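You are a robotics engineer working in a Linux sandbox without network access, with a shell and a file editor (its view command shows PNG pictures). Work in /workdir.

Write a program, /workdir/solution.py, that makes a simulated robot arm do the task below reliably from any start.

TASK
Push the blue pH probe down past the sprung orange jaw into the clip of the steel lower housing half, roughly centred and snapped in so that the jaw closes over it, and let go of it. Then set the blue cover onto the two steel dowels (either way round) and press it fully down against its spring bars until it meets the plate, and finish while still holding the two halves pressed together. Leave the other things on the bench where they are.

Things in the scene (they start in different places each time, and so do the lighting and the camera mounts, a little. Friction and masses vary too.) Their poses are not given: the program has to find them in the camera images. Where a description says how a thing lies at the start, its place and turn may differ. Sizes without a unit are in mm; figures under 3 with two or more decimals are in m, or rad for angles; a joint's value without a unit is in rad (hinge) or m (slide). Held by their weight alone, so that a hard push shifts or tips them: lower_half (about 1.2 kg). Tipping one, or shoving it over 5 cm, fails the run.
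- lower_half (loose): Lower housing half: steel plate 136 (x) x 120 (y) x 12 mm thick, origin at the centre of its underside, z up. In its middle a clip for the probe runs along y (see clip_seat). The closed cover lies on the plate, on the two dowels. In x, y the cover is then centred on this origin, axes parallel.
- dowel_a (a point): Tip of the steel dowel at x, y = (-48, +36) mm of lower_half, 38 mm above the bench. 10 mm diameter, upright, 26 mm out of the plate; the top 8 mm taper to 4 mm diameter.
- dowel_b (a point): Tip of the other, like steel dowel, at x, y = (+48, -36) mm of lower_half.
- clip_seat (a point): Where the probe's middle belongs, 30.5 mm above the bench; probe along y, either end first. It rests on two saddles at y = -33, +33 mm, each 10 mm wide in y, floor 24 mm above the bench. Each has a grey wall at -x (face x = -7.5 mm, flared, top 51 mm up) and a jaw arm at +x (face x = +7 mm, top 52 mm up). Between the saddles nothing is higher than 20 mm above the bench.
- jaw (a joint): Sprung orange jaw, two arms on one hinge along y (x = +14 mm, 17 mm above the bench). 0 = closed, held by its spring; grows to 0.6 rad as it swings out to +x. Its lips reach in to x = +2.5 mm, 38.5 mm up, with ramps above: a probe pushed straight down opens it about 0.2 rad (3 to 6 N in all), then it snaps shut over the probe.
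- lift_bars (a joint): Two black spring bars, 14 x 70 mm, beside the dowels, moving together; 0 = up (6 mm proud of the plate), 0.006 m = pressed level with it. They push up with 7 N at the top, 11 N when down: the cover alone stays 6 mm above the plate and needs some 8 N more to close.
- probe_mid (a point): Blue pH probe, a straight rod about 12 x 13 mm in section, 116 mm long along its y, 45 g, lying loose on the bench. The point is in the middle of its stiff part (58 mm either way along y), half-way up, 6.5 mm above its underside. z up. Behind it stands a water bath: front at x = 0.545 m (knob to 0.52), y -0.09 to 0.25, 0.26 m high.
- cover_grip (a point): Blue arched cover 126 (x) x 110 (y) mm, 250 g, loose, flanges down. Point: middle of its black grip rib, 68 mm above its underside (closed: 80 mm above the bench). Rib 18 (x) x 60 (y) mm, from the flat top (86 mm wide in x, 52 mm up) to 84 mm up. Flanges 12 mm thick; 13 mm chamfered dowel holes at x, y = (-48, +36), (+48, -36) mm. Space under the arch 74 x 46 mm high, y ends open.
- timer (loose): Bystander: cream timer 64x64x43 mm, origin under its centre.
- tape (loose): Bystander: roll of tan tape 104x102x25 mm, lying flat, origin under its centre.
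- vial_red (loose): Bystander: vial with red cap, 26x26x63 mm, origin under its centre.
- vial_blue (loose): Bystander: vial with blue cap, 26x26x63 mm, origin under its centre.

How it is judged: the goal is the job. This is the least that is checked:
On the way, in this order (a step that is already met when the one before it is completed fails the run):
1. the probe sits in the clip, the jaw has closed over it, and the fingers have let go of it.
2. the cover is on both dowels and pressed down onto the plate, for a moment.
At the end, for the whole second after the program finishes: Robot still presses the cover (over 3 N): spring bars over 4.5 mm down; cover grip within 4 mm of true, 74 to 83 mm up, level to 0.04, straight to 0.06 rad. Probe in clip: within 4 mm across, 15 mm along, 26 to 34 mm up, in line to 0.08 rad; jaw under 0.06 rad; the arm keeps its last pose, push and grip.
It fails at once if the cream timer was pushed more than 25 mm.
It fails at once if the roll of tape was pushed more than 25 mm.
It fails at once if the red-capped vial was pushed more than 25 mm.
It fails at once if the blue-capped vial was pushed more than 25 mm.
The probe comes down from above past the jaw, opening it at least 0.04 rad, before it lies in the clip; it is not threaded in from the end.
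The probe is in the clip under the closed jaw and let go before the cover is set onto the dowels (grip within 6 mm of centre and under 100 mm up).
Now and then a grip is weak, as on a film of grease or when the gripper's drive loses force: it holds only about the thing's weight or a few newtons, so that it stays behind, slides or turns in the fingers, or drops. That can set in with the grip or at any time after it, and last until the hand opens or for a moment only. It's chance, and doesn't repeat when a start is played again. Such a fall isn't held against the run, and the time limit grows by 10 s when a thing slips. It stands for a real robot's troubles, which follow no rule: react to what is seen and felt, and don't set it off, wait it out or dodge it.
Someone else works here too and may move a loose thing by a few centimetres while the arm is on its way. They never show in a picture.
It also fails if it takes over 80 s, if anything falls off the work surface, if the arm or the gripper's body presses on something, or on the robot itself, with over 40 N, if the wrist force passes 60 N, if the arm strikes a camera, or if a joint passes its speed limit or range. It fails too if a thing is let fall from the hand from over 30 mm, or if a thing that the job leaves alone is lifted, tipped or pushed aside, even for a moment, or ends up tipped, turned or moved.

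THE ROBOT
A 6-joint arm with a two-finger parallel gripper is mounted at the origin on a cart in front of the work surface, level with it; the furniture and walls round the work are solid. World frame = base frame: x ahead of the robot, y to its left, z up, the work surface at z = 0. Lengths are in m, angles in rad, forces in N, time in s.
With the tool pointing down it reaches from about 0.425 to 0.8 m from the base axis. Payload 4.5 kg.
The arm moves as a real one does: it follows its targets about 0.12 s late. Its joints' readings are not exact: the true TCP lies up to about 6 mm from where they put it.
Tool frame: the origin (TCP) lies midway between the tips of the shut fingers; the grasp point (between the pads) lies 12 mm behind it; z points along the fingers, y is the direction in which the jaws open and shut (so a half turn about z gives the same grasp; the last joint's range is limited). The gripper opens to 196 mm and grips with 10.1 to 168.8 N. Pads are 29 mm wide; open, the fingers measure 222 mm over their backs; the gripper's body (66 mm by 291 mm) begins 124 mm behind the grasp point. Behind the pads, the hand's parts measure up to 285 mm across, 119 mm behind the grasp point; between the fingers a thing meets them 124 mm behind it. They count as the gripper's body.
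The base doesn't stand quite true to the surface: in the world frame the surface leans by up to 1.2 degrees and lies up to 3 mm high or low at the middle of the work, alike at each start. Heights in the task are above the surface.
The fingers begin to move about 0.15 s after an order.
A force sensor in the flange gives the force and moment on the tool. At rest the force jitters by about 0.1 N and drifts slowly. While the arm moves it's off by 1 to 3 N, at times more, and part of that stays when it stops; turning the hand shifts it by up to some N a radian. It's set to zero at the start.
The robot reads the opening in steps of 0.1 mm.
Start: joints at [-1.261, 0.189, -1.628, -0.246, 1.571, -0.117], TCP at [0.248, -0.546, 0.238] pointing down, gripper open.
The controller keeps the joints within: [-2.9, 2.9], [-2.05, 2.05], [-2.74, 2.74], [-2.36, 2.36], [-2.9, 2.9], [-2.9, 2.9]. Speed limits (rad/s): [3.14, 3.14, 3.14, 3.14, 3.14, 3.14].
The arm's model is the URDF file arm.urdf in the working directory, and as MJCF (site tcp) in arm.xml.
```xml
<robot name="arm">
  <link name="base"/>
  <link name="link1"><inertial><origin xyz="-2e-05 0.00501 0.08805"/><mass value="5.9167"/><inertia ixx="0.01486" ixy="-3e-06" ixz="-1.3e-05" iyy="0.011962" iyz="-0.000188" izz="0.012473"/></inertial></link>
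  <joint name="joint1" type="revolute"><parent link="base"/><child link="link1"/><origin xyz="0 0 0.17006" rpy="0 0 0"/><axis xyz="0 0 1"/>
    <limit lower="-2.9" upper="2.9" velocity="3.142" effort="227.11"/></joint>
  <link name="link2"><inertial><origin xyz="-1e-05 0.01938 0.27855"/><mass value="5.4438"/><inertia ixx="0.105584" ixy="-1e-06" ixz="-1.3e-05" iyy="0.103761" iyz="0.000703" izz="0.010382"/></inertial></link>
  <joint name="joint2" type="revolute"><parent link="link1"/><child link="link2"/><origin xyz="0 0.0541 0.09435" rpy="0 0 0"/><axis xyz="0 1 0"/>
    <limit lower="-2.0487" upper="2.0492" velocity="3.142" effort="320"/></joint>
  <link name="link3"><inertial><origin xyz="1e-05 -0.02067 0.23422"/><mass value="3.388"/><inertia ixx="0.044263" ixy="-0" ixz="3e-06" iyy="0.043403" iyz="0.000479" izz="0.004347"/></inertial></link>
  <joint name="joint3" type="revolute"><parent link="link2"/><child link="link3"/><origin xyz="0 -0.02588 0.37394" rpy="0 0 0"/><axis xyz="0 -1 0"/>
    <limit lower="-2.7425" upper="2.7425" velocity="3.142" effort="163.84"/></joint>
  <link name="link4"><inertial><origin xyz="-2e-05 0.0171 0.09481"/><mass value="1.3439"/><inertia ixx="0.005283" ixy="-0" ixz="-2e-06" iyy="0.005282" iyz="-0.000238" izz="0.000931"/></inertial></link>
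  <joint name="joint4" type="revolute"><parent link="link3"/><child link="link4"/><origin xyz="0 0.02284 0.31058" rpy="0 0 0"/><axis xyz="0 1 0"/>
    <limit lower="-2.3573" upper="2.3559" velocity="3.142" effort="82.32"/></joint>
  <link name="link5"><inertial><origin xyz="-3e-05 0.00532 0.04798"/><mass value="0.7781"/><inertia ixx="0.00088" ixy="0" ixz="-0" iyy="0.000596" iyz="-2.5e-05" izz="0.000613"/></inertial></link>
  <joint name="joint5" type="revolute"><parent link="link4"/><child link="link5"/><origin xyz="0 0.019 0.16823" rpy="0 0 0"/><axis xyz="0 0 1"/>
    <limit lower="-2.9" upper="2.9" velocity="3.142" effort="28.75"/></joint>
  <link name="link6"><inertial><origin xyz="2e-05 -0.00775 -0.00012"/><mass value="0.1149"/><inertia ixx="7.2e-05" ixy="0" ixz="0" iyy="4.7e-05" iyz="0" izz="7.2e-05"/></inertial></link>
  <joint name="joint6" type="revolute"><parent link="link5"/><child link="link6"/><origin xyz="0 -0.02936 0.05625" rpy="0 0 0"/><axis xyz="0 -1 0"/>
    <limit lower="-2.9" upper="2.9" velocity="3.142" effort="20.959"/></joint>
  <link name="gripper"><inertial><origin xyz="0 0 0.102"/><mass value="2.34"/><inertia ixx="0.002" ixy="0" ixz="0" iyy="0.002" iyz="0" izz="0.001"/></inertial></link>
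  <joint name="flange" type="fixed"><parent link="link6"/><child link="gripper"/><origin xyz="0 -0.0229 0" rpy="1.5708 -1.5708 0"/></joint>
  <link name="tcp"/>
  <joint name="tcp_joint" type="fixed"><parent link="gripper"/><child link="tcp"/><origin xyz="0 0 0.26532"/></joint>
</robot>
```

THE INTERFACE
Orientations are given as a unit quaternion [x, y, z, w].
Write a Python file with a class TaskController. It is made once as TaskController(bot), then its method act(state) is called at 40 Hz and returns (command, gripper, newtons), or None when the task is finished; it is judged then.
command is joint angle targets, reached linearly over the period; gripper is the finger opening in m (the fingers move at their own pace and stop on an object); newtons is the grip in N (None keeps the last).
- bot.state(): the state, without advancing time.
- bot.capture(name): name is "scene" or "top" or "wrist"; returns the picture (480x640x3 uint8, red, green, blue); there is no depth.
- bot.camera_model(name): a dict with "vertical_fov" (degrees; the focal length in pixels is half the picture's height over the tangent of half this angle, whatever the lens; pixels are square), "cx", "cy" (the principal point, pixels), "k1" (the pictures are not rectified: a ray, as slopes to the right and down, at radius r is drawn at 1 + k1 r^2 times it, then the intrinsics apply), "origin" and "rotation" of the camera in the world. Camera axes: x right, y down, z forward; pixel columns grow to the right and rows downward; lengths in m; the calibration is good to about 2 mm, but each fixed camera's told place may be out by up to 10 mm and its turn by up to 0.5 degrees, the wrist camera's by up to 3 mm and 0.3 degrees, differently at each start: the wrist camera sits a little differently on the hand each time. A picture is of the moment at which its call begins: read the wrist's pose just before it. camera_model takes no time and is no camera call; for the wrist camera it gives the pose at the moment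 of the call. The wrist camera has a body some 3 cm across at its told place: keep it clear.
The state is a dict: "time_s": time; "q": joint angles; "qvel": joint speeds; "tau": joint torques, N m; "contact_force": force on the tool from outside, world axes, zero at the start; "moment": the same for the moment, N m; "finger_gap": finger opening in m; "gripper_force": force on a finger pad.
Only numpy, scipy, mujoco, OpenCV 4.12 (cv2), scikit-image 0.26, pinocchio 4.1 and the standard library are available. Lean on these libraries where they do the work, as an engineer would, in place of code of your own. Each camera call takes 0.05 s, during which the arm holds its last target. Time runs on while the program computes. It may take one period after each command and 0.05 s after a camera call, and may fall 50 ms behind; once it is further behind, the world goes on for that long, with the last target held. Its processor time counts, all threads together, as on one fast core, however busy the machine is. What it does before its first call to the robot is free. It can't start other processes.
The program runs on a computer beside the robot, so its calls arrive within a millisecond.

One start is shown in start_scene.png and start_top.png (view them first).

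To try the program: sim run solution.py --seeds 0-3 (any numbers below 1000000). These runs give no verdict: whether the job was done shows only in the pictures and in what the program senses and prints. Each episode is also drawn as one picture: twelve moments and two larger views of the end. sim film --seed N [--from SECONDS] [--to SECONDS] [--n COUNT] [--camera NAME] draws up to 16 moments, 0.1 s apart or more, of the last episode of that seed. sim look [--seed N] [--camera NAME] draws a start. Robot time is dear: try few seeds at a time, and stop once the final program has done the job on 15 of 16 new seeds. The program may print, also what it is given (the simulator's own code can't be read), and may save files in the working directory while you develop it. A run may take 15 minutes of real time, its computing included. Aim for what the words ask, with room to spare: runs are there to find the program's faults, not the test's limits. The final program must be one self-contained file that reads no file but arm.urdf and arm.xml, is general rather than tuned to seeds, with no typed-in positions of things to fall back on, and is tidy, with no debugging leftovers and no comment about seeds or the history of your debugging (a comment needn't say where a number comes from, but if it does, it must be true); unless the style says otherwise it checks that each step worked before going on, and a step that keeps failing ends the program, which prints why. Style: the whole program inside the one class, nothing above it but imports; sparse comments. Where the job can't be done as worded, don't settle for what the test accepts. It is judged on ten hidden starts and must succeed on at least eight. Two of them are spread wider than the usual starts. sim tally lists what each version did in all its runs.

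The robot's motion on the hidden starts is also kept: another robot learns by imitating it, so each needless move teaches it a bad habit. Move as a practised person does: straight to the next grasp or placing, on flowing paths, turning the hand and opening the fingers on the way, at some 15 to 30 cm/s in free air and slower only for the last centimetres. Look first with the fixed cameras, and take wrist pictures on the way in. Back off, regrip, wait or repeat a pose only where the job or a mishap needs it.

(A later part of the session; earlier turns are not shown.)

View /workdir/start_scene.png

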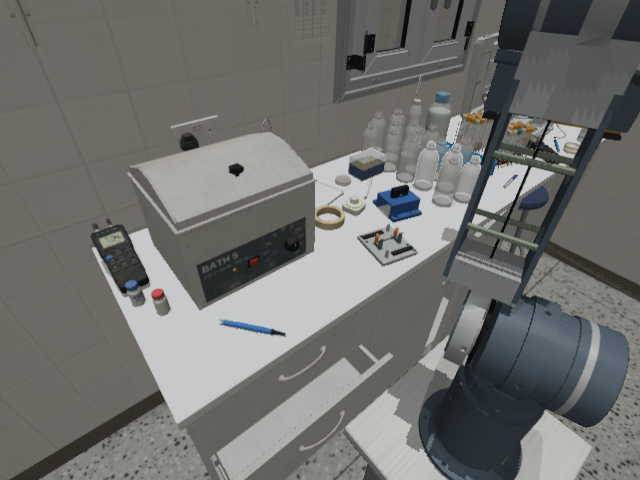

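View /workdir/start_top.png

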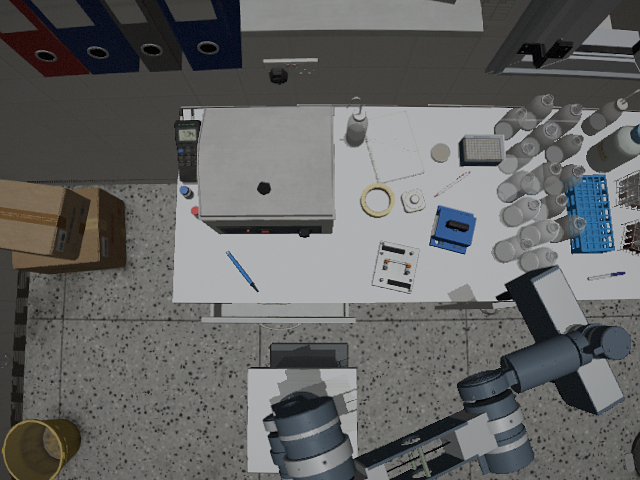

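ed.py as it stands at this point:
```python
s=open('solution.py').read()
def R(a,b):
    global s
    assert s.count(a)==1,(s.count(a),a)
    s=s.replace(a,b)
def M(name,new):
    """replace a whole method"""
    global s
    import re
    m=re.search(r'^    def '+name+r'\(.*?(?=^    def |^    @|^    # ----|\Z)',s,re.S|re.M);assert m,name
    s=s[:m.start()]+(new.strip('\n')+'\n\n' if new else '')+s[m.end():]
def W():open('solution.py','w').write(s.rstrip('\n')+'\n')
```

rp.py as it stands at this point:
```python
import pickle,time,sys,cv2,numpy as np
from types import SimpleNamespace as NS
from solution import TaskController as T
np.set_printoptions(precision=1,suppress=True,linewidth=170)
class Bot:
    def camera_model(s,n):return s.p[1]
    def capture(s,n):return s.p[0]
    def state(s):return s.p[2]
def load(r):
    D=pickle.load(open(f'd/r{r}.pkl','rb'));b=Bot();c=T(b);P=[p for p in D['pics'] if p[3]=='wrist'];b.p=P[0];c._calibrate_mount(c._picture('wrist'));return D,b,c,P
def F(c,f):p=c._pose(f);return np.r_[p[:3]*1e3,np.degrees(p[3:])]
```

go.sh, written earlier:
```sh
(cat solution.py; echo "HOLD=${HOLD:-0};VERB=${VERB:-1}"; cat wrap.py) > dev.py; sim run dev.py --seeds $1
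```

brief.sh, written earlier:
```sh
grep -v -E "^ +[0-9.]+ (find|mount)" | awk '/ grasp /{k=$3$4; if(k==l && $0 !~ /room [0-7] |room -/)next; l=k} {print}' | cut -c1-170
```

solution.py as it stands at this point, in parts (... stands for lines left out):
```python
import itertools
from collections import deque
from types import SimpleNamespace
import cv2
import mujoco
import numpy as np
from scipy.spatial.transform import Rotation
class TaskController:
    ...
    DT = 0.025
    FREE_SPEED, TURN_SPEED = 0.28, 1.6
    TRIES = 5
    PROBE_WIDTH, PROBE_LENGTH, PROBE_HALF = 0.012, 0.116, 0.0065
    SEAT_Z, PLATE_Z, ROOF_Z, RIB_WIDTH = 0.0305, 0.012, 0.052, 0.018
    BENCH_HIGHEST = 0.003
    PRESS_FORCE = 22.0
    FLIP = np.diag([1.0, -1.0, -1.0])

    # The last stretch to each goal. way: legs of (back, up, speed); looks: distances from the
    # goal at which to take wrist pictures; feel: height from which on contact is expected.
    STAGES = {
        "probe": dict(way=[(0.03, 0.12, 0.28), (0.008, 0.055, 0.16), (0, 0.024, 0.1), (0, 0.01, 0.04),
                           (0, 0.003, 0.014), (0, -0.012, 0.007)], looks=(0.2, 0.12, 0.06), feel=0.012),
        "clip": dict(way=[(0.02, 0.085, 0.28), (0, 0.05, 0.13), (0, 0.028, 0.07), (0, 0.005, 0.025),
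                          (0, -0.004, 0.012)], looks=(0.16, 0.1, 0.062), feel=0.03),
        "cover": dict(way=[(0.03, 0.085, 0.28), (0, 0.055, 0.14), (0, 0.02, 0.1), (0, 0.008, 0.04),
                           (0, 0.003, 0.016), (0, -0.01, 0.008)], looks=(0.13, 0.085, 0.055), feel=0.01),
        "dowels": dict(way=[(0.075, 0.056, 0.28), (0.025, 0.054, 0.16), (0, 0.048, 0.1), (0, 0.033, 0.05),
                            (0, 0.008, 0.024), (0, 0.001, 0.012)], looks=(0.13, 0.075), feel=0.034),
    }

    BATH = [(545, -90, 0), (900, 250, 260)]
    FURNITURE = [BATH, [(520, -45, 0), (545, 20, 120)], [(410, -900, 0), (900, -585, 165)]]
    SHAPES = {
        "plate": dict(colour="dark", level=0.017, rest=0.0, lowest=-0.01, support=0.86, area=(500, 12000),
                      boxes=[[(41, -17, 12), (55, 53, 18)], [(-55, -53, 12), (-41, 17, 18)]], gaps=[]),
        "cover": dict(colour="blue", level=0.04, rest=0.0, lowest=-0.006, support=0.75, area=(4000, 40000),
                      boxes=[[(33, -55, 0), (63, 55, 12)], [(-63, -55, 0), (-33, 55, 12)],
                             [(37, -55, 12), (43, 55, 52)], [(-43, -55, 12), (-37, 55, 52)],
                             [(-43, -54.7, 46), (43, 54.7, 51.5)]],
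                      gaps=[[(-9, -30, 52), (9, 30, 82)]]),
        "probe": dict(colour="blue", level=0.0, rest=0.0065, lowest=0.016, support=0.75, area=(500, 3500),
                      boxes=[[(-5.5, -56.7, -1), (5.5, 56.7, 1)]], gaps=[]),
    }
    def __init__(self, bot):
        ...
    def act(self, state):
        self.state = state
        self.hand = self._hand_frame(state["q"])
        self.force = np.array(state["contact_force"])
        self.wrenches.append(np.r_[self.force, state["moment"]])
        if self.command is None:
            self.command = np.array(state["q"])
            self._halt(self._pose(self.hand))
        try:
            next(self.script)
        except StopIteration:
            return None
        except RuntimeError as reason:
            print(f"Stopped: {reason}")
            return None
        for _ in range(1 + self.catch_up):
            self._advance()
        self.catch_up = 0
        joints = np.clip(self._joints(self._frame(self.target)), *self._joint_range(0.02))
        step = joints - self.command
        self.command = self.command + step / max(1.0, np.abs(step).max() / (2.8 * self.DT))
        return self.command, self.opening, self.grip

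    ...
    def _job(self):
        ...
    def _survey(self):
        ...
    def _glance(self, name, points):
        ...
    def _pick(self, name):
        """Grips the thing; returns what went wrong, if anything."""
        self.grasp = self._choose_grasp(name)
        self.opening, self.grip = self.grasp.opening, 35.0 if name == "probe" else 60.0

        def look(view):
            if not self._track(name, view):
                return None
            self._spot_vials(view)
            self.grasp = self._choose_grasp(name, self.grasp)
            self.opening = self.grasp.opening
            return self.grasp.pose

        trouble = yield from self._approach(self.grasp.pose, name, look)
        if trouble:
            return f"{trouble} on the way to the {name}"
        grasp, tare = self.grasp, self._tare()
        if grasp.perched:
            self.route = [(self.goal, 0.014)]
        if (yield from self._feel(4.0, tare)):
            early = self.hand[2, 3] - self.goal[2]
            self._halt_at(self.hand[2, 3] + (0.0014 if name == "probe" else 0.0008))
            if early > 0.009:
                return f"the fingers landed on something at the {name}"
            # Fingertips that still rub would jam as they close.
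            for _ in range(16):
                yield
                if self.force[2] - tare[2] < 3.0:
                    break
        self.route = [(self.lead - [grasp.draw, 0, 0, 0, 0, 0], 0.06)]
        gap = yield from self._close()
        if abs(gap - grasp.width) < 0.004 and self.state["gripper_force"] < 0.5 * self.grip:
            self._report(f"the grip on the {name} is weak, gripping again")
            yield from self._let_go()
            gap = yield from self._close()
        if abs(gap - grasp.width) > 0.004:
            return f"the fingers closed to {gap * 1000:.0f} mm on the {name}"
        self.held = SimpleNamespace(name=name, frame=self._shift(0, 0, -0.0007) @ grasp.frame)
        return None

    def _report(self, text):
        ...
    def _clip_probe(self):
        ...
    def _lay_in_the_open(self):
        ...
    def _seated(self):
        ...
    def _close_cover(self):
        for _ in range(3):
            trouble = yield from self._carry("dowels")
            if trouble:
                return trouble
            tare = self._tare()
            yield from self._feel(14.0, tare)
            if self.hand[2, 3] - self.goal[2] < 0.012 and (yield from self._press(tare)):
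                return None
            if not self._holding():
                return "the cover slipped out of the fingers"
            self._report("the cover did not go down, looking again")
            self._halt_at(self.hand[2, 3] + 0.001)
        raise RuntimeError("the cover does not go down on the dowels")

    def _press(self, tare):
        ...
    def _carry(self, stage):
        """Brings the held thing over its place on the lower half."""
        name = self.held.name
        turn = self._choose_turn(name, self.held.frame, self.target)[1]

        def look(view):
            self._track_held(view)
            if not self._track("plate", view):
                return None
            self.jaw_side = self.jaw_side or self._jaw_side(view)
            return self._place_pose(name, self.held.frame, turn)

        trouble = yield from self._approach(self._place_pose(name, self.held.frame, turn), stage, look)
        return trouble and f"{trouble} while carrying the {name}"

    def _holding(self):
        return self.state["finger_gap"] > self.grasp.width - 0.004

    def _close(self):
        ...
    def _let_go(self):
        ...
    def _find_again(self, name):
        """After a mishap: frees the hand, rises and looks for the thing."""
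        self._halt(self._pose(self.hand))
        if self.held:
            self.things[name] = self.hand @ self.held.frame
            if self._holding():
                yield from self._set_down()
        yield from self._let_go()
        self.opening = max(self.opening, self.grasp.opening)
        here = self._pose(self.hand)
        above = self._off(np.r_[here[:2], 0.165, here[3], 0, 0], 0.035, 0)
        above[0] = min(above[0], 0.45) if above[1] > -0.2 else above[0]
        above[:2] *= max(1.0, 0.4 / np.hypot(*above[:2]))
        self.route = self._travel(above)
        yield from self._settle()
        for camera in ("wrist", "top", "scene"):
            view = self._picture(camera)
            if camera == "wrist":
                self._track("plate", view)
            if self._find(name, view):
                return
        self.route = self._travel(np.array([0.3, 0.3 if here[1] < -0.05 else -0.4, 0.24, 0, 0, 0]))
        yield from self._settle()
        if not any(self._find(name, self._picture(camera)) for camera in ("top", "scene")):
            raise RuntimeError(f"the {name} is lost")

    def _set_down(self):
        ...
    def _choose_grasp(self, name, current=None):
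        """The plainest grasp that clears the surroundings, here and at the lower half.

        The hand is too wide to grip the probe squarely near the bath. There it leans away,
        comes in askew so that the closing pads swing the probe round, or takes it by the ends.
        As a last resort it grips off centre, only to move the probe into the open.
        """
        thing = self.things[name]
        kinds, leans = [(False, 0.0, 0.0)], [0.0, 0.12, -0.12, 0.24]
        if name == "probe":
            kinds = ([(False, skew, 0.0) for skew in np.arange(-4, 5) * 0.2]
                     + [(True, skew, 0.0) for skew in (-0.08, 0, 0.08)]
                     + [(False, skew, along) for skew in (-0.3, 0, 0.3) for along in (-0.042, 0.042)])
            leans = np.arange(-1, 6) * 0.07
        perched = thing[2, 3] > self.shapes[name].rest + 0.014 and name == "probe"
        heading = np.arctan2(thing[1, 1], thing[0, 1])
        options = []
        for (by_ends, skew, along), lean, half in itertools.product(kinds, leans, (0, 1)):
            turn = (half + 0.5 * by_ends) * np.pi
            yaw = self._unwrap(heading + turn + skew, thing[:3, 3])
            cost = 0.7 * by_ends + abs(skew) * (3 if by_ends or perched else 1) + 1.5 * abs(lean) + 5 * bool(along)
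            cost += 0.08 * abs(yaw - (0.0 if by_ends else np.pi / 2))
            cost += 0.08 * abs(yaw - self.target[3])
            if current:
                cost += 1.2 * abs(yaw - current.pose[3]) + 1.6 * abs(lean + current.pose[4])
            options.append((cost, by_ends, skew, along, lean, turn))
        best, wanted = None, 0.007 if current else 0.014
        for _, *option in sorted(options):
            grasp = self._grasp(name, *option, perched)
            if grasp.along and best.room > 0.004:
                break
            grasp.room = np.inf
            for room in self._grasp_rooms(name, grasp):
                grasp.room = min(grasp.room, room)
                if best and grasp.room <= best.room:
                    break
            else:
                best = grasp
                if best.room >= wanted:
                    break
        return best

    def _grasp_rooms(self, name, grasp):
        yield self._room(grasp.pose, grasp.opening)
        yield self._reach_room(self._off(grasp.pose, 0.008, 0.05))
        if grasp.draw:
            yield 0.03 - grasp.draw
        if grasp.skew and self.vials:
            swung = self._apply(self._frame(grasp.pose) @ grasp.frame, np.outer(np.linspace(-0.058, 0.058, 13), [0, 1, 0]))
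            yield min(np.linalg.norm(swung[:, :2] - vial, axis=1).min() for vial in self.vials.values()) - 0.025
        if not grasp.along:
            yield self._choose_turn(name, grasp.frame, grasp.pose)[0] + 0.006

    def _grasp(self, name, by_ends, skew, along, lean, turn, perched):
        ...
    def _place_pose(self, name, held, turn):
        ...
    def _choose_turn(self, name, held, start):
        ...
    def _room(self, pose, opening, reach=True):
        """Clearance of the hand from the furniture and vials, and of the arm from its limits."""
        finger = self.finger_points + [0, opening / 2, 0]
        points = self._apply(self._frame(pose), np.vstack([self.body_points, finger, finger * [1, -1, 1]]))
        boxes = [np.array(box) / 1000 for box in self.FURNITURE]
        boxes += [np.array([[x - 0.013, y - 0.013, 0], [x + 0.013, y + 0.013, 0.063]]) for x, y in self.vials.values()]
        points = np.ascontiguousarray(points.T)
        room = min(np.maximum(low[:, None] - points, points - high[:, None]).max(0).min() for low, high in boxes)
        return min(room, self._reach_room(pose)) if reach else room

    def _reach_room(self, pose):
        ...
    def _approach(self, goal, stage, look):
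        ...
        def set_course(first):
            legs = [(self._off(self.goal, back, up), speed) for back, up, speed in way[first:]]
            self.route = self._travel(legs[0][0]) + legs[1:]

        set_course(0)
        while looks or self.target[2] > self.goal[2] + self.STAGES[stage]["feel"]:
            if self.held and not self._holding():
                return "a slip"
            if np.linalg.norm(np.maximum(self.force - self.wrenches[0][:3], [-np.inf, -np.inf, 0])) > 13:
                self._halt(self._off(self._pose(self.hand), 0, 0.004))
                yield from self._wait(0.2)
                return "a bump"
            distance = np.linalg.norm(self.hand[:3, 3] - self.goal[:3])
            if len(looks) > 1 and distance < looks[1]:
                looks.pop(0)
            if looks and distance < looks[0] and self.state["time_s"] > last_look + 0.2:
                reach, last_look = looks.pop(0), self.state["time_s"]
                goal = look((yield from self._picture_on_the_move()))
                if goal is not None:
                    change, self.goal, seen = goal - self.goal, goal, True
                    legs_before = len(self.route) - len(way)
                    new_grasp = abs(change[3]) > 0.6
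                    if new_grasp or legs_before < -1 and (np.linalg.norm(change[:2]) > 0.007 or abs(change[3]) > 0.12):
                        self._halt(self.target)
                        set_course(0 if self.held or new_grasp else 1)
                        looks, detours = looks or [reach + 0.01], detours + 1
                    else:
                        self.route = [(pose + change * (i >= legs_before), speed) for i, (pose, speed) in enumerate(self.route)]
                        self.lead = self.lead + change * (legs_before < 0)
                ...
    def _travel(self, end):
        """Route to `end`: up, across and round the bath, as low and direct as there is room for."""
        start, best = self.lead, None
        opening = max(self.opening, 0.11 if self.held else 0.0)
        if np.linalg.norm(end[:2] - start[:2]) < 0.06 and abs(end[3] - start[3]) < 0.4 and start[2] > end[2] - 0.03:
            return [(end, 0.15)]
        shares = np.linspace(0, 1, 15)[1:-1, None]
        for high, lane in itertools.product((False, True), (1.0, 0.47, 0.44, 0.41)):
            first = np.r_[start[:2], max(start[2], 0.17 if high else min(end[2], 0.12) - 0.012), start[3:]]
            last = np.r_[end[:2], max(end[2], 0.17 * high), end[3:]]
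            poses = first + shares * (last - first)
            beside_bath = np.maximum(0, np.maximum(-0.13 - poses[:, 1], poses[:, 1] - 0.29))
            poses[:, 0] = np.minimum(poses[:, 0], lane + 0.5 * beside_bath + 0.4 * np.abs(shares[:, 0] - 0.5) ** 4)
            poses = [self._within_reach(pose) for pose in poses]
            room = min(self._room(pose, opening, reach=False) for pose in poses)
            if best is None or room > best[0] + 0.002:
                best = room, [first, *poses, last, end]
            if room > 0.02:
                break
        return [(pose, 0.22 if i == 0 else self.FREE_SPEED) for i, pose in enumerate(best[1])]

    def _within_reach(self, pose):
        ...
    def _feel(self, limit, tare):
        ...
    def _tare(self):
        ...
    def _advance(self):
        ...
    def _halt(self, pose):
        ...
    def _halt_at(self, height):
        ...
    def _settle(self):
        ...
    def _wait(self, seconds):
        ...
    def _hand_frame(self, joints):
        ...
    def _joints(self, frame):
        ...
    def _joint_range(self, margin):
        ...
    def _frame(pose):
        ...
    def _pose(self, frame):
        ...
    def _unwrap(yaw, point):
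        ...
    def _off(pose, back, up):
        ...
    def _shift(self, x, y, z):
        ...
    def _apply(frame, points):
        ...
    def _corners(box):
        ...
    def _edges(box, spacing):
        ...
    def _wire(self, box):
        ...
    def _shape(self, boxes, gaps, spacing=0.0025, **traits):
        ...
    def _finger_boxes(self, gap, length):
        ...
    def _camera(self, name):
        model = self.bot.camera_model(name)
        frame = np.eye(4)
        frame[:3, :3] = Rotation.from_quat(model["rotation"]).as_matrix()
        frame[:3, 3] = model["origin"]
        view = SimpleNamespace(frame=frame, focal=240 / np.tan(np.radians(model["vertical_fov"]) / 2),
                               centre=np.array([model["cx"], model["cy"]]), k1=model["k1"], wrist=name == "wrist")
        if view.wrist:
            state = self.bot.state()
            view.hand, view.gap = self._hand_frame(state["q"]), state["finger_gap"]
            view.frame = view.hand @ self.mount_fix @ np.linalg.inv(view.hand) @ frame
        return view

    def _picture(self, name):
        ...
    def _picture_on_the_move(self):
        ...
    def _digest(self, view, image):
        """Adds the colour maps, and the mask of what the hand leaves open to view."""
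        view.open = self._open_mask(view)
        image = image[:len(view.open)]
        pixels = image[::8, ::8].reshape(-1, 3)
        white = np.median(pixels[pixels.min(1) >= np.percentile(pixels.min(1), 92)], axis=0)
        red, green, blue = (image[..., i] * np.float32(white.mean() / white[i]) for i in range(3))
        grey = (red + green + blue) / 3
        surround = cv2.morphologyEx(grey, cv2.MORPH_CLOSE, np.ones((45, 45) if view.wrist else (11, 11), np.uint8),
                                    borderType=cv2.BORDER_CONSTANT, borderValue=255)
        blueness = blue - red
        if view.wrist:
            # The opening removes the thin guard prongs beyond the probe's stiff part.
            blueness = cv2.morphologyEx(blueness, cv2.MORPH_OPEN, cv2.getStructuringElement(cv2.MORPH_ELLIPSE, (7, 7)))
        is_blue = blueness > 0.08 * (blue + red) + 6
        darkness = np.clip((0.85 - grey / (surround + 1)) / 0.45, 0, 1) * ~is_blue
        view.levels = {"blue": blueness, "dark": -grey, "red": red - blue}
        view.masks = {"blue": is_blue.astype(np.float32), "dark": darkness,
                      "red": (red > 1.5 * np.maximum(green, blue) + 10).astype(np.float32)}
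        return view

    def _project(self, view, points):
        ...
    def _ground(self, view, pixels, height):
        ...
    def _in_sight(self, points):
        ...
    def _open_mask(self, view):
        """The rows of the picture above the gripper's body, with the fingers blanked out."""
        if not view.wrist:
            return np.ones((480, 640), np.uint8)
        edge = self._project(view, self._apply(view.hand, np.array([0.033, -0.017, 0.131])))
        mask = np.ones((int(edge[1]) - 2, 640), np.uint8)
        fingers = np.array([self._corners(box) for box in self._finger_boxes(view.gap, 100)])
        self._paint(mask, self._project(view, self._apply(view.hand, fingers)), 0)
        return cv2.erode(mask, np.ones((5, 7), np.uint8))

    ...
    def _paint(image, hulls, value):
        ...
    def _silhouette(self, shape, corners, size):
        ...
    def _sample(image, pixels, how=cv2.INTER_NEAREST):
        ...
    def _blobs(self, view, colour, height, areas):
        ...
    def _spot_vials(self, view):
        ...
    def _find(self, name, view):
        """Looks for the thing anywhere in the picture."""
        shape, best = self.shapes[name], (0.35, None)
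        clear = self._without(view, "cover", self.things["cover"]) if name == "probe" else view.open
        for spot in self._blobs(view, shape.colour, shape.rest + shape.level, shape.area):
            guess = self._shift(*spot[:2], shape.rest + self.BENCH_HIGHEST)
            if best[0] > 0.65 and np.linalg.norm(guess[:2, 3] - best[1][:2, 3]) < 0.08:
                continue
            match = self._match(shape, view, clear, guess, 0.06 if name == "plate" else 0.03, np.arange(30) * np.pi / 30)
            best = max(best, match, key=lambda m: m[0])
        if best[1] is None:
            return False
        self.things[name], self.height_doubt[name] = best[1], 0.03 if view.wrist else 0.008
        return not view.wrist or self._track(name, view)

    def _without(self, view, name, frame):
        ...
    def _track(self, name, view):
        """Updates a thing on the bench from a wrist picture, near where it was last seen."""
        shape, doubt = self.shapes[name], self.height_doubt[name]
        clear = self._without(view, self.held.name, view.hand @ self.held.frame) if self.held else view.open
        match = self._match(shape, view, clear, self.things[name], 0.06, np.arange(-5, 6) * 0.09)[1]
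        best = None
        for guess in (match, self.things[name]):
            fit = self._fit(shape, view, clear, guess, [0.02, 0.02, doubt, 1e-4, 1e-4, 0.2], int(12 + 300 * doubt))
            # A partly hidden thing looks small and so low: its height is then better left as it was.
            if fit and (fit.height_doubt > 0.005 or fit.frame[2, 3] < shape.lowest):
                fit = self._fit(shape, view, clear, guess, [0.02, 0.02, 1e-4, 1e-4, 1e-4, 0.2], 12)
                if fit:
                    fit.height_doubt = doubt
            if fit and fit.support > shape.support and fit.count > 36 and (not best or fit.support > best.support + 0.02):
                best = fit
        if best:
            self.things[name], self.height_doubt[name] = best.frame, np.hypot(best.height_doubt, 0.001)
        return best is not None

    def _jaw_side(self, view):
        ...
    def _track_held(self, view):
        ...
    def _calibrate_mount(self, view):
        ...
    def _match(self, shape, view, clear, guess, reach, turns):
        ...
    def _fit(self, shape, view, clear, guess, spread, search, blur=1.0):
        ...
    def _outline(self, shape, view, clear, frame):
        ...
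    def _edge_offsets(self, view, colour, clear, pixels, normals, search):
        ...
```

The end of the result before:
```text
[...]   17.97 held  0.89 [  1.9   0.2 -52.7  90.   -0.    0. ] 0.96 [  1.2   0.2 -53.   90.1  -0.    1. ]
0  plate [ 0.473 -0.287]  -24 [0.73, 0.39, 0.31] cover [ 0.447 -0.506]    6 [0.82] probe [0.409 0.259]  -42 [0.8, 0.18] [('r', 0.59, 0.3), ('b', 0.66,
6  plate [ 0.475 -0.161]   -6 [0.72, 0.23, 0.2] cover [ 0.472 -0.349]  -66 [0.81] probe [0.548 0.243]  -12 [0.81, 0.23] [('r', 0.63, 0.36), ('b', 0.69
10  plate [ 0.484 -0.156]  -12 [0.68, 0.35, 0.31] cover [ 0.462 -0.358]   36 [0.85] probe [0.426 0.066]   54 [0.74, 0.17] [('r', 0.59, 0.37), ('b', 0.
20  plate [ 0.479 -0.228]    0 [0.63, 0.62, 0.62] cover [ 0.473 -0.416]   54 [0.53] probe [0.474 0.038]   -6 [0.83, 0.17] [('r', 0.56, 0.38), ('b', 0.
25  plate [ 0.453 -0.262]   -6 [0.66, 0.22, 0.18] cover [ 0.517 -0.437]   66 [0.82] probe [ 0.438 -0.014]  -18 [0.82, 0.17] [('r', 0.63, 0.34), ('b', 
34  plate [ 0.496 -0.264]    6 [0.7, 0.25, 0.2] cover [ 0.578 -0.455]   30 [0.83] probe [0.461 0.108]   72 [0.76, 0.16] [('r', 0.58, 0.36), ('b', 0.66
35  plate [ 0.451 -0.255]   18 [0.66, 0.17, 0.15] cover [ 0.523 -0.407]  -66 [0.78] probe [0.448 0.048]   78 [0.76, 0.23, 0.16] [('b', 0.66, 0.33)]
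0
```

```bash
cd /workdir; python - <<'E'
from ed import *
R("[0.002, 0.01, 0.0003, 1e-4, 1e-4, 0.02], [0.002,","[0.002, 0.01, 0.002, 0.02, 1e-4, 0.02], [0.002,")
R('''            # A partly hidden thing looks small and so low: its height is then better left as it was.
            if fit and (fit.height_doubt > 0.005 or fit.frame[2, 3] < shape.lowest):
''','''            if fit and (fit.height_doubt > 0.005 or fit.frame[2, 3] < shape.lowest):
                # A partly hidden thing looks small and so too low, which the fingers must not trust.
                if fit.height_doubt <= 0.005:
                    guess = self._shift(0, 0, min(0, shape.rest + self.BENCH_HIGHEST - guess[2, 3])) @ guess
''')
W()
E
python plot.py 8
```

View /workdir/p.png

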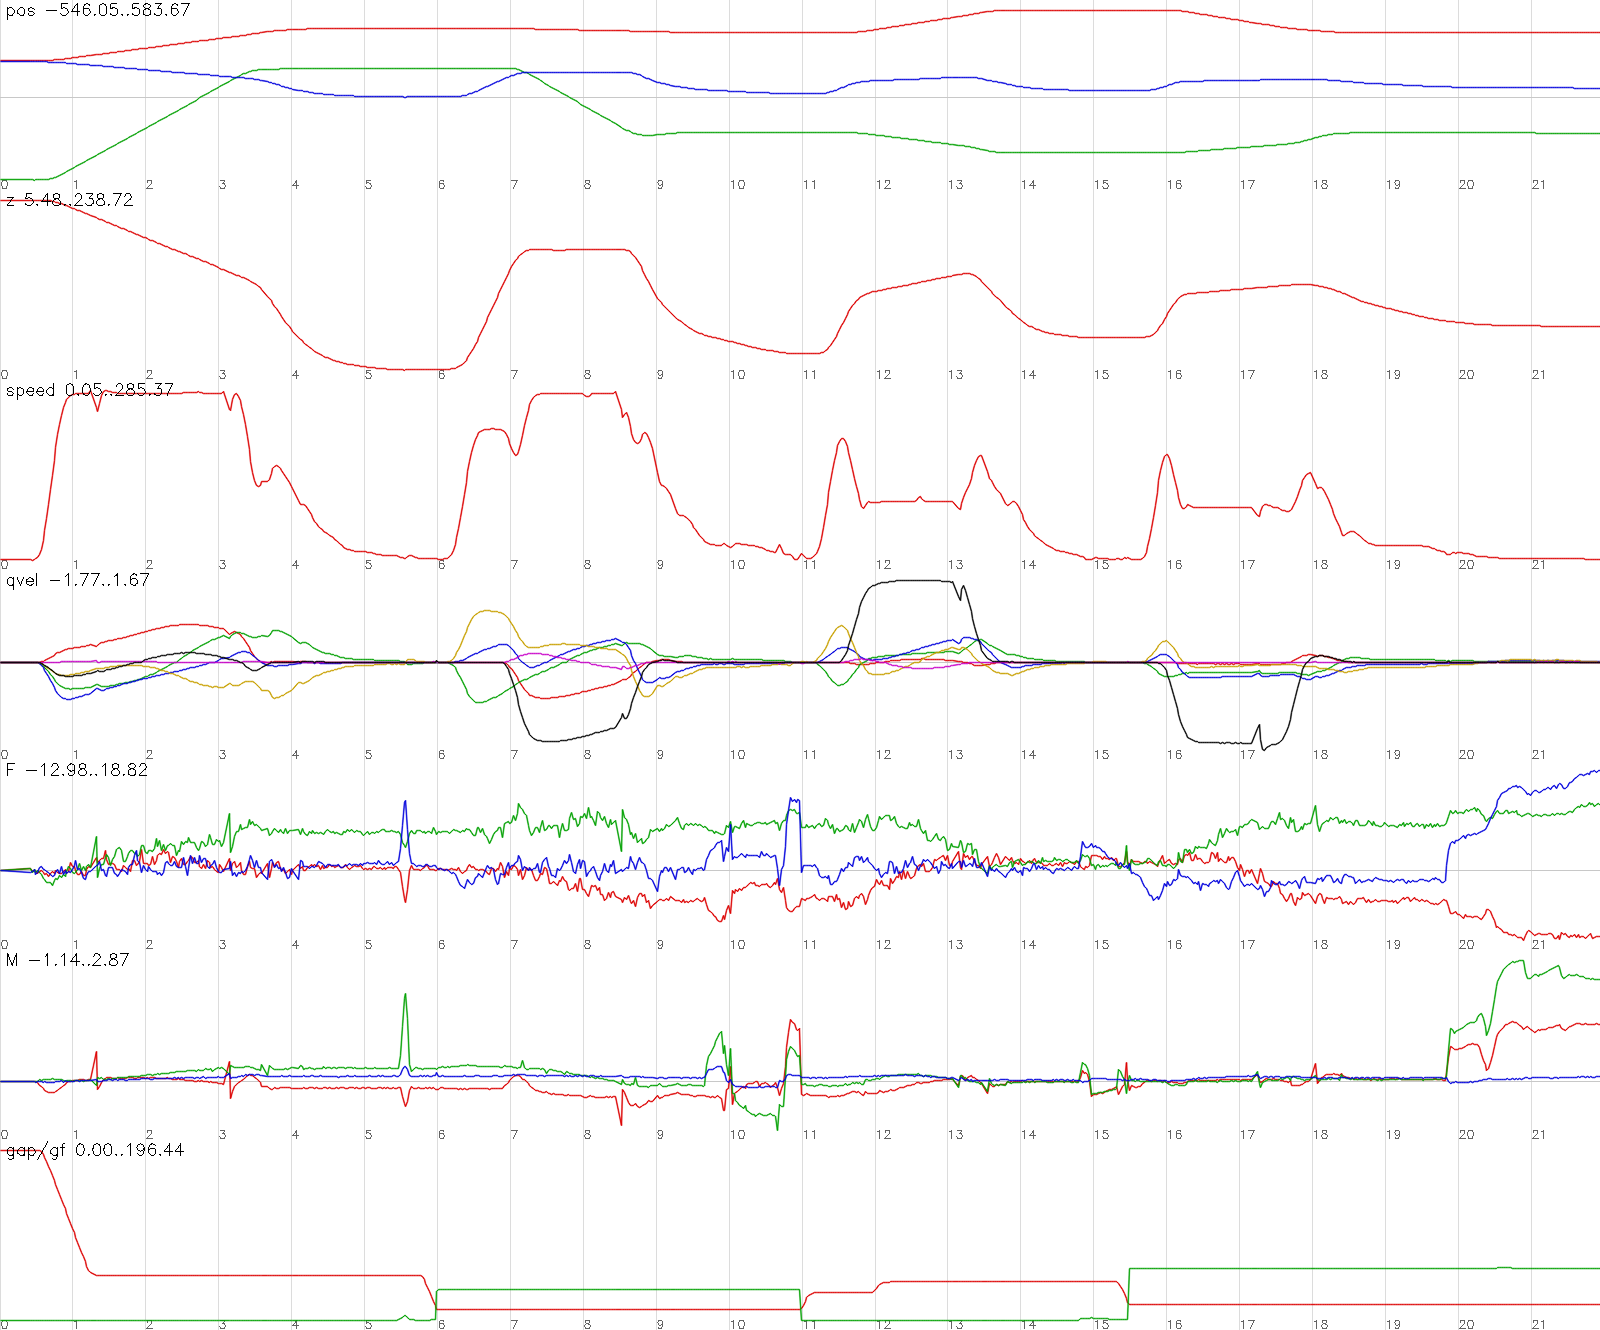

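```bash
cd /workdir; python - <<'E'
from ed import *
R("if self.force[2] - tare[2] < 3.0:","if self.force[2] - tare[2] < 6.0:")
R('''            early = self.hand[2, 3] - self.goal[2]
''','')
R('''            if early > 0.009:
                return f"the fingers landed on something at the {name}"
''','')
R("[(0.02, 0.085, 0.28), (0, 0.05, 0.13)","[(0.012, 0.085, 0.28), (0, 0.05, 0.13)")
R('''        for high, lane in itertools.product((False, True), (1.0, 0.47, 0.44, 0.41)):
            first = np.r_[start[:2], max(start[2], 0.17 if high else min(end[2], 0.12) - 0.012), start[3:]]
            last = np.r_[end[:2], max(end[2], 0.17 * high), end[3:]]
            poses = first + shares * (last - first)
''','''        for (arch, ends), lane in itertools.product(((0, 0), (0.175, 0), (0.17, 0.17)), (1.0, 0.46, 0.42)):
            first = np.r_[start[:2], max(start[2], min(end[2], 0.12) - 0.012, ends), start[3:]]
            last = np.r_[end[:2], max(end[2], ends), end[3:]]
            poses = first + shares * (last - first)
            poses[:, 2] += np.maximum(0, arch - poses[:, 2]) * (1 - (2 * shares[:, 0] - 1) ** 4)
''')
R('''                    new_grasp = abs(change[3]) > 0.6
                    if new_grasp or legs_before < -1 and (np.linalg.norm(change[:2]) > 0.007 or abs(change[3]) > 0.12):
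                        self._halt(self.target)
                        set_course(0 if self.held or new_grasp else 1)
                        looks, detours = looks or [reach + 0.01], detours + 1
                    else:
                        self.route = [(pose + change * (i >= legs_before), speed) for i, (pose, speed) in enumerate(self.route)]
''','''                    new_grasp, low = abs(change[3]) > 0.6, legs_before < -1
                    if new_grasp or low and (np.linalg.norm(change[:2]) > 0.007 or abs(change[3]) > 0.12):
                        if low:
                            self._halt(self.target)
                        set_course(0 if self.held or new_grasp else 1)
                        looks, detours = looks or [reach + 0.01], detours + 1
                    else:
                        self.route = [(pose + change * min(1, (i + 1) / max(1, legs_before)), speed)
                                      for i, (pose, speed) in enumerate(self.route)]
''')
R('''        trouble = yield from self._approach(self._place_pose(name, self.held.frame, turn), stage, look)
''','''        goal = self._place_pose(name, self.held.frame, turn)
        off = self.target - goal
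        if self.grasp.perched and np.linalg.norm(off[:2]) < 0.004 and np.abs(off[3:]).max() < 0.04:
            self.goal, self.grasp.perched = goal, False
            self.route = [(self._off(goal, 0, self.STAGES[stage]["way"][-1][1]), 0.012)]
            return None
        trouble = yield from self._approach(goal, stage, look)
''')
R(' + 0.014 and name == "probe"',' + 0.014')
R('''        points = np.ascontiguousarray(points.T)
        room = min(np.maximum(low[:, None] - points, points - high[:, None]).max(0).min() for low, high in boxes)
        return min(room, self._reach_room(pose)) if reach else room
''','''        room = self._distance(points, boxes)
        return min(room, self._reach_room(pose)) if reach else room

    @staticmethod
    def _distance(points, boxes):
        points = np.ascontiguousarray(points.T)
        return min(np.maximum(low[:, None] - points, points - high[:, None]).max(0).min() for low, high in boxes)

    def _fingers(self, opening):
        finger = self.finger_points + [0, opening / 2, 0]
        return np.vstack([finger, finger * [1, -1, 1]])
''')
R('''        finger = self.finger_points + [0, opening / 2, 0]
        points = self._apply(self._frame(pose), np.vstack([self.body_points, finger, finger * [1, -1, 1]]))
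''','''        points = self._apply(self._frame(pose), np.vstack([self.body_points, self._fingers(opening)]))
''')
R('''        if grasp.draw:
''','''        for other, boxes in (("plate", self.FITTINGS), ("cover", self.SHAPES["cover"]["boxes"])):
            frame = np.linalg.inv(self.things[other]) @ self._frame(grasp.pose)
            if name == "probe" and np.linalg.norm(frame[:2, 3]) < 0.2:
                yield self._distance(self._apply(frame, self._fingers(grasp.opening)), np.array(boxes) / 1000) + 0.004
        if grasp.draw:
''')
R('''    SHAPES = {''','''    FITTINGS = [[(-53, 31, 0), (-43, 41, 38)], [(43, -41, 0), (53, -31, 38)],
                [(-18, 28, 0), (18, 38, 52)], [(-18, -38, 0), (18, -28, 52)]]
    SHAPES = {''')
R('''            fit = self._fit(shape, view, clear, guess, [0.02, 0.02, doubt, 1e-4, 1e-4, 0.2], int(12 + 300 * doubt))
''','''            fit = self._fit(shape, view, clear, guess, [0.02, 0.02, doubt, tilt, tilt, 0.2], int(12 + 400 * doubt))
''')
R('''        best = None
        for guess in (match''','''        best, tilt = None, 0.15 if name == "cover" and doubt > 0.02 else 1e-4
        for guess in (match''')
R("(0.35, None)","(0.42, None)")
R('''        if not view.wrist:
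            return np.ones((480, 640), np.uint8)
''','''        if not view.wrist:
            mask, cube = np.ones((480, 640), np.uint8), self._corners([(-55,) * 3, (55,) * 3])
            links = [np.vstack([a + cube, b + cube]) for a, b in itertools.pairwise(view.joints[3:])]
            self._paint(mask, [self._project(view, part) for part in links + [self._apply(view.hand, self.body_points)]], 0)
            return mask
''')
R('"""The rows of the picture above the gripper\'s body, with the fingers blanked out."""','"""The part of the picture that the robot itself does not hide."""')
R('''        if view.wrist:
            state = self.bot.state()
            view.hand, view.gap = self._hand_frame(state["q"]), state["finger_gap"]
''','''        state = self.bot.state()
        view.hand, view.gap, view.joints = self._hand_frame(state["q"]), state["finger_gap"], self.data.xpos.copy()
        if view.wrist:
''')
R('''        self._halt(self._pose(self.hand))
        if self.held:
''','''        self._halt(self.target)
        if self.held:
''')
R('''        self._halt(self.target)
        if self.held:
''','''        self._halt(self.target)
        if self.held:
''')
R('''            if not self._holding():
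                return "the cover slipped out of the fingers"
            self._report("the cover did not go down, looking again")
            self._halt_at(self.hand[2, 3] + 0.001)
''','''            self._halt_at(self.hand[2, 3] + 0.002)
            if not self._holding():
                return "the cover slipped out of the fingers"
            self._report("the cover did not go down, looking again")
''')
W()
E
cat > t9.py <<'E'
from rp import *
for r in map(int,sys.argv[1:]):
    D,b,c,P=load(r)
    b.p=D['pics'][0];v=c._picture('top');print([(c._find(n,v),F(c,c.things[n])[[0,1,3]]) for n in c.shapes])
D=pickle.load(open('d/p1.pkl','rb'))
for k in('top','scene','r1s','r2s'):
    b.p=D[k];v=c._picture('scene');print(k,[(c._find(n,v),F(c,c.things[n])[[0,1,3]]) for n in c.shapes])
cv2.imwrite('m.png',(b.p[0]*(.4+.6*v.open[...,None]))[...,::-1])
E
python t9.py 3 4 5 6 7 8
cat >> wrap.py <<'E'
_Dev=TaskController
class TaskController(_Dev):
    done=()
    def act(s,st):
        r=super().act(st)
        if r is None or not INJ: return r
        if s.held and s.held.name not in s.done and hasattr(s,'goal'):
            n=s.held.name;d=s.hand[:3,3]-s.goal[:3];near=np.linalg.norm(s.goal[:2]-s.things['plate'][:2,3])<.03
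            if (n=='probe' and INJ=='a' and near and np.linalg.norm(d)<.027) or (n=='probe' and INJ=='b' and near and np.linalg.norm(d[:2])<.035) or (n=='cover' and INJ=='a' and near and np.linalg.norm(d)<.028) or (n=='cover' and INJ=='b' and near and np.linalg.norm(d[:2])<.05) or (n=='probe' and INJ=='c' and near and s.hand[1,3]<-.02):
                s.done+=(n,);s.drop=7;s.P('INJECT',n)
        if getattr(s,'drop',0)>0:
            s.drop-=1;return r[0],s.grasp.width+.004,r[2]
        return r
    def _place_pose(s,n,h,t):
        p=super()._place_pose(n,h,t)
        if INJ=='c' and n=='cover' and not any('feel True' in e and float(e.split('dz')[1].split()[0])>12 for e in s.ev[-25:]):p[0]+=.012
        return p
E
sed -i 's/VERB=${VERB:-1}"/VERB=${VERB:-1};INJ='"'"'$INJ'"'"'"/' go.sh; cat go.sh; INJ=a sh go.sh 2 | sh brief.sh
```

```text
[(True, array([ 471.7, -249.9,    0. ])), (True, array([ 469. , -440.1,   54. ])), (True, array([466.2,  18.5, 174. ]))]
[(True, array([ 476.7, -178.7, -192. ])), (True, array([ 539.5, -378.1,   30. ])), (True, array([518.4, 239.3, 144. ]))]
[(True, array([ 443.6, -277.9, -186. ])), (True, array([ 516.6, -450. ,   72. ])), (True, array([418. , -32.3, 162. ]))]
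[(True, array([ 467.4, -192.3, -198. ])), (True, array([ 576. , -356.7,   60. ])), (True, array([531.3, 316.1,  48. ]))]
[(True, array([ 491.7, -267.5, -198. ])), (True, array([ 470. , -485.7,   12. ])), (True, array([420. , 272.1, 138. ]))]
[(True, array([ 428.7, -217. ,   18. ])), (True, array([ 578.2, -347.6,   48. ])), (True, array([451.2, 212.2, 138. ]))]
top [(True, array([ 478.9, -260.1, -186. ])), (True, array([ 534.4, -449.4,   24. ])), (True, array([521.8, 220.9, 174. ]))]
scene [(True, array([ 489.1, -261. , -186. ])), (True, array([ 547.3, -451.1,   24. ])), (True, array([527.3, 225.8,   0. ]))]
r1s [(False, array([ 489.1, -261. , -186. ])), (False, array([ 547.3, -451.1,   24. ])), (True, array([527., 225.,   0.]))]
r2s [(False, array([ 489.1, -261. , -186. ])), (False, array([ 547.3, -451.1,   24. ])), (True, array([527.4, 225.7,   0. ]))]
(cat solution.py; echo "HOLD=${HOLD:-0};VERB=${VERB:-1};INJ='$INJ'"; cat wrap.py) > dev.py; sim run dev.py --seeds $1
seed 2: ran (25.84 s, 0.24 s of it while the program computed)
  peaks (forces smoothed over 0.04 s; joint_speed as a share of its limit): {'wrist_N': 25.65, 'joint_speed': 0.56}; upsets: ['probe was moved 19 mm at 2.9 s']
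  printed:
    17.8 s: the cover did not go down, looking again
    17.9 s: no clear sight while carrying the cover
    Probe clipped in, cover pressed down.
    saved r9
    0.00 grasp probe ends [429.7 212.4   3.    0.    0.    0. ] skew 0.0 al 0.0 room 28 open 142 draw 0 cpu 0.016
    1.29 track plate True 0.62 (1.0, 124, 1.0) [ 483.2 -266.9   -3.6 -197.3   -0.    -0. ] hand [ 282.4 -377.   213.3  -51. ]
    3.02 track probe True 0.74 (0.78, 77, 0.1) [438.3 196.2   9.5  -1.3   0.   -0. ] hand [375.6  91.1 142.  -10.4]
    3.49 track probe True 0.84 (0.96, 94, 0.1) [437.7 194.5   9.5  -1.5   0.   -0. ] hand [409.5 192.2 112.7  -1.6]
    3.89 track probe True 0.85 (0.92, 90, 0.1) [437.4 194.7   9.5  -1.4   0.   -0. ] hand [430.4 195.9  57.7  -1.4]
    5.34 feel True dz 0.9 z 3.9 [-3.8 -0.2  7.5]
    5.79 closed 0.115508 34.99959468841553
    8.37 held (0.91, 40, 0.3) [0.4 0.  5.8 0.5 0.  0. ] jaw 0
    8.37 track plate True 0.64 (1.0, 101, 0.8) [ 480.7 -268.9   -1.1 -197.5   -0.    -0. ] hand [ 468.8 -222.4  170.2  -16. ]
    8.74 held (0.91, 40, 0.3) [ 0.4 -0.   5.8  0.5  0.   0. ] jaw -1.0
    8.74 track plate True 0.37 (1.0, 68, 1.2) [ 481.6 -267.4   -1.3 -197.4   -0.    -0. ] hand [ 472.6 -265.4  114.2  -17.7]
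    8.99 held (0.82, 36, 0.3) [0.5 0.  5.8 0.4 0.  0. ] jaw -1.0
    8.99 track plate True 0.39 (1.0, 68, 1.3) [ 481.7 -267.1   -1.7 -197.3   -0.     0. ] hand [ 478.7 -269.2   80.1  -18.1]
    9.42 INJECT probe
    10.02 feel True dz 12.6 z 35.5 [ 1.5  1.3 10.5]
    11.29 feel True dz 1.5 z 24.5 [-4.8  5.1 16.6]
    11.52 grasp cover side [ 572.  -440.9   55.    42.     0.     0. ] skew 0.0 al 0.0 room 21 open 44 draw 0 cpu 0.001
    12.14 track plate True 0.4 (1.0, 68, 1.3) [ 481.4 -267.1   -1.6 -197.5   -0.     0. ] hand [ 483.2 -270.    87.4  -16.6]
    12.14 track probe True 0.78 (0.83, 81, 1.9) [ 481.1 -265.4   29.8  -17.5   -0.2   -0.1] hand [ 483.2 -270.    87.4  -16.6]
    12.57 track cover True 0.71 (0.99, 172, 1.9) [ 560.1 -445.7   -2.7  132.3   -0.     0. ] hand [ 513.9 -356.   124.     9.9]
    13.02 track cover True 0.71 (0.99, 143, 1.9) [ 560.2 -444.4   -2.9  132.2   -0.     0. ] hand [ 543.3 -453.7  130.4   40.1]
    13.34 track cover True 0.56 (0.99, 116, 1.7) [ 559.9 -444.1   -2.   132.    -0.     0. ] hand [ 558.7 -446.7   99.7   42.3]
    14.59 feel True dz 0.4 z 50.4 [-3.1  4.7  5.7]
    14.99 closed 0.017822 59.89475764816234
    15.92 held (0.93, 104, 1.4) [  0.1   0.9 -52.1  90.    0.    0.6] jaw -1.0
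    15.92 track plate True 0.74 (0.96, 130, 0.6) [ 480.9 -265.5    1.  -197.4   -0.    -0. ] hand [ 494.1 -375.2  115.7   61.9]
    16.29 held (0.92, 104, 1.3) [  0.5   1.  -52.1  90.1  -0.    0.3] jaw -1.0
    16.29 track plate True 0.3 (1.0, 50, 0.9) [ 481.  -265.8    0.5 -197.5   -0.     0. ] hand [ 469.1 -309.2  119.3   72.4]
    17.19 INJECT cover
    17.84 feel True dz 12.7 z 77.3 [-5.5 10.3 17.7]
    17.87 held (0.75, 86, 1.6) [  1.2   1.5 -56.5  89.9   0.    0.2] jaw -1.0
    17.87 track plate False 0.13 None [ 481.  -265.8    0.5 -197.5   -0.     0. ] hand [ 482.5 -267.5   77.3   72.4]
    18.84 feel True dz 12.7 z 77.3 [-5.2  8.3 16.7]
    20.04 track plate False 0.37 (0.1, 13, 1.3) [ 481.  -265.8    0.5 -197.5   -0.     0. ] hand [ 472.2 -299.1  163.2   72.4]
    20.04 track cover True 0.76 (0.95, 156, 4.0) [ 481.4 -268.2   15.1 -197.7   -0.6   -0.1] hand [ 472.2 -299.1  163.2   72.4]
    20.12 track cover True 0.82 (0.96, 158, 2.9) [ 481.4 -268.1   15.3 -197.6   -0.6   -0.1] hand [ 471.6 -299.7  164.1   72.4]
    20.59 track cover True 0.72 (0.97, 139, 2.4) [ 481.4 -267.8   15.7 -197.7   -0.6   -0.1] hand [ 475.6 -288.3  144.3   72.4]
    20.84 track cover True 0.56 (0.93, 109, 2.0) [ 481.2 -268.1   16.8 -197.7   -0.6   -0.1] hand [ 481.  -271.1  119.2   72.4]
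    21.92 feel True dz 1.5 z 70.3 [-3.5  3.3  5. ]
    22.32 closed 0.017822 59.95202958583832
    23.02 feel False dz 3.7 z 68.8 [-1.9  0.3  6.7]
    24.54 press True dz -1.0 [-6.3  2.  21.2] tilt [-0.35, 1.28]
seed 2 drawn, picture: /workdir/pics/film_15_2.png
1 run
[ WARN:0@3.862] global loadsave.cpp:1063 imwrite_ Unsupported depth image for selected encoder is fallbacked to CV_8U.
```

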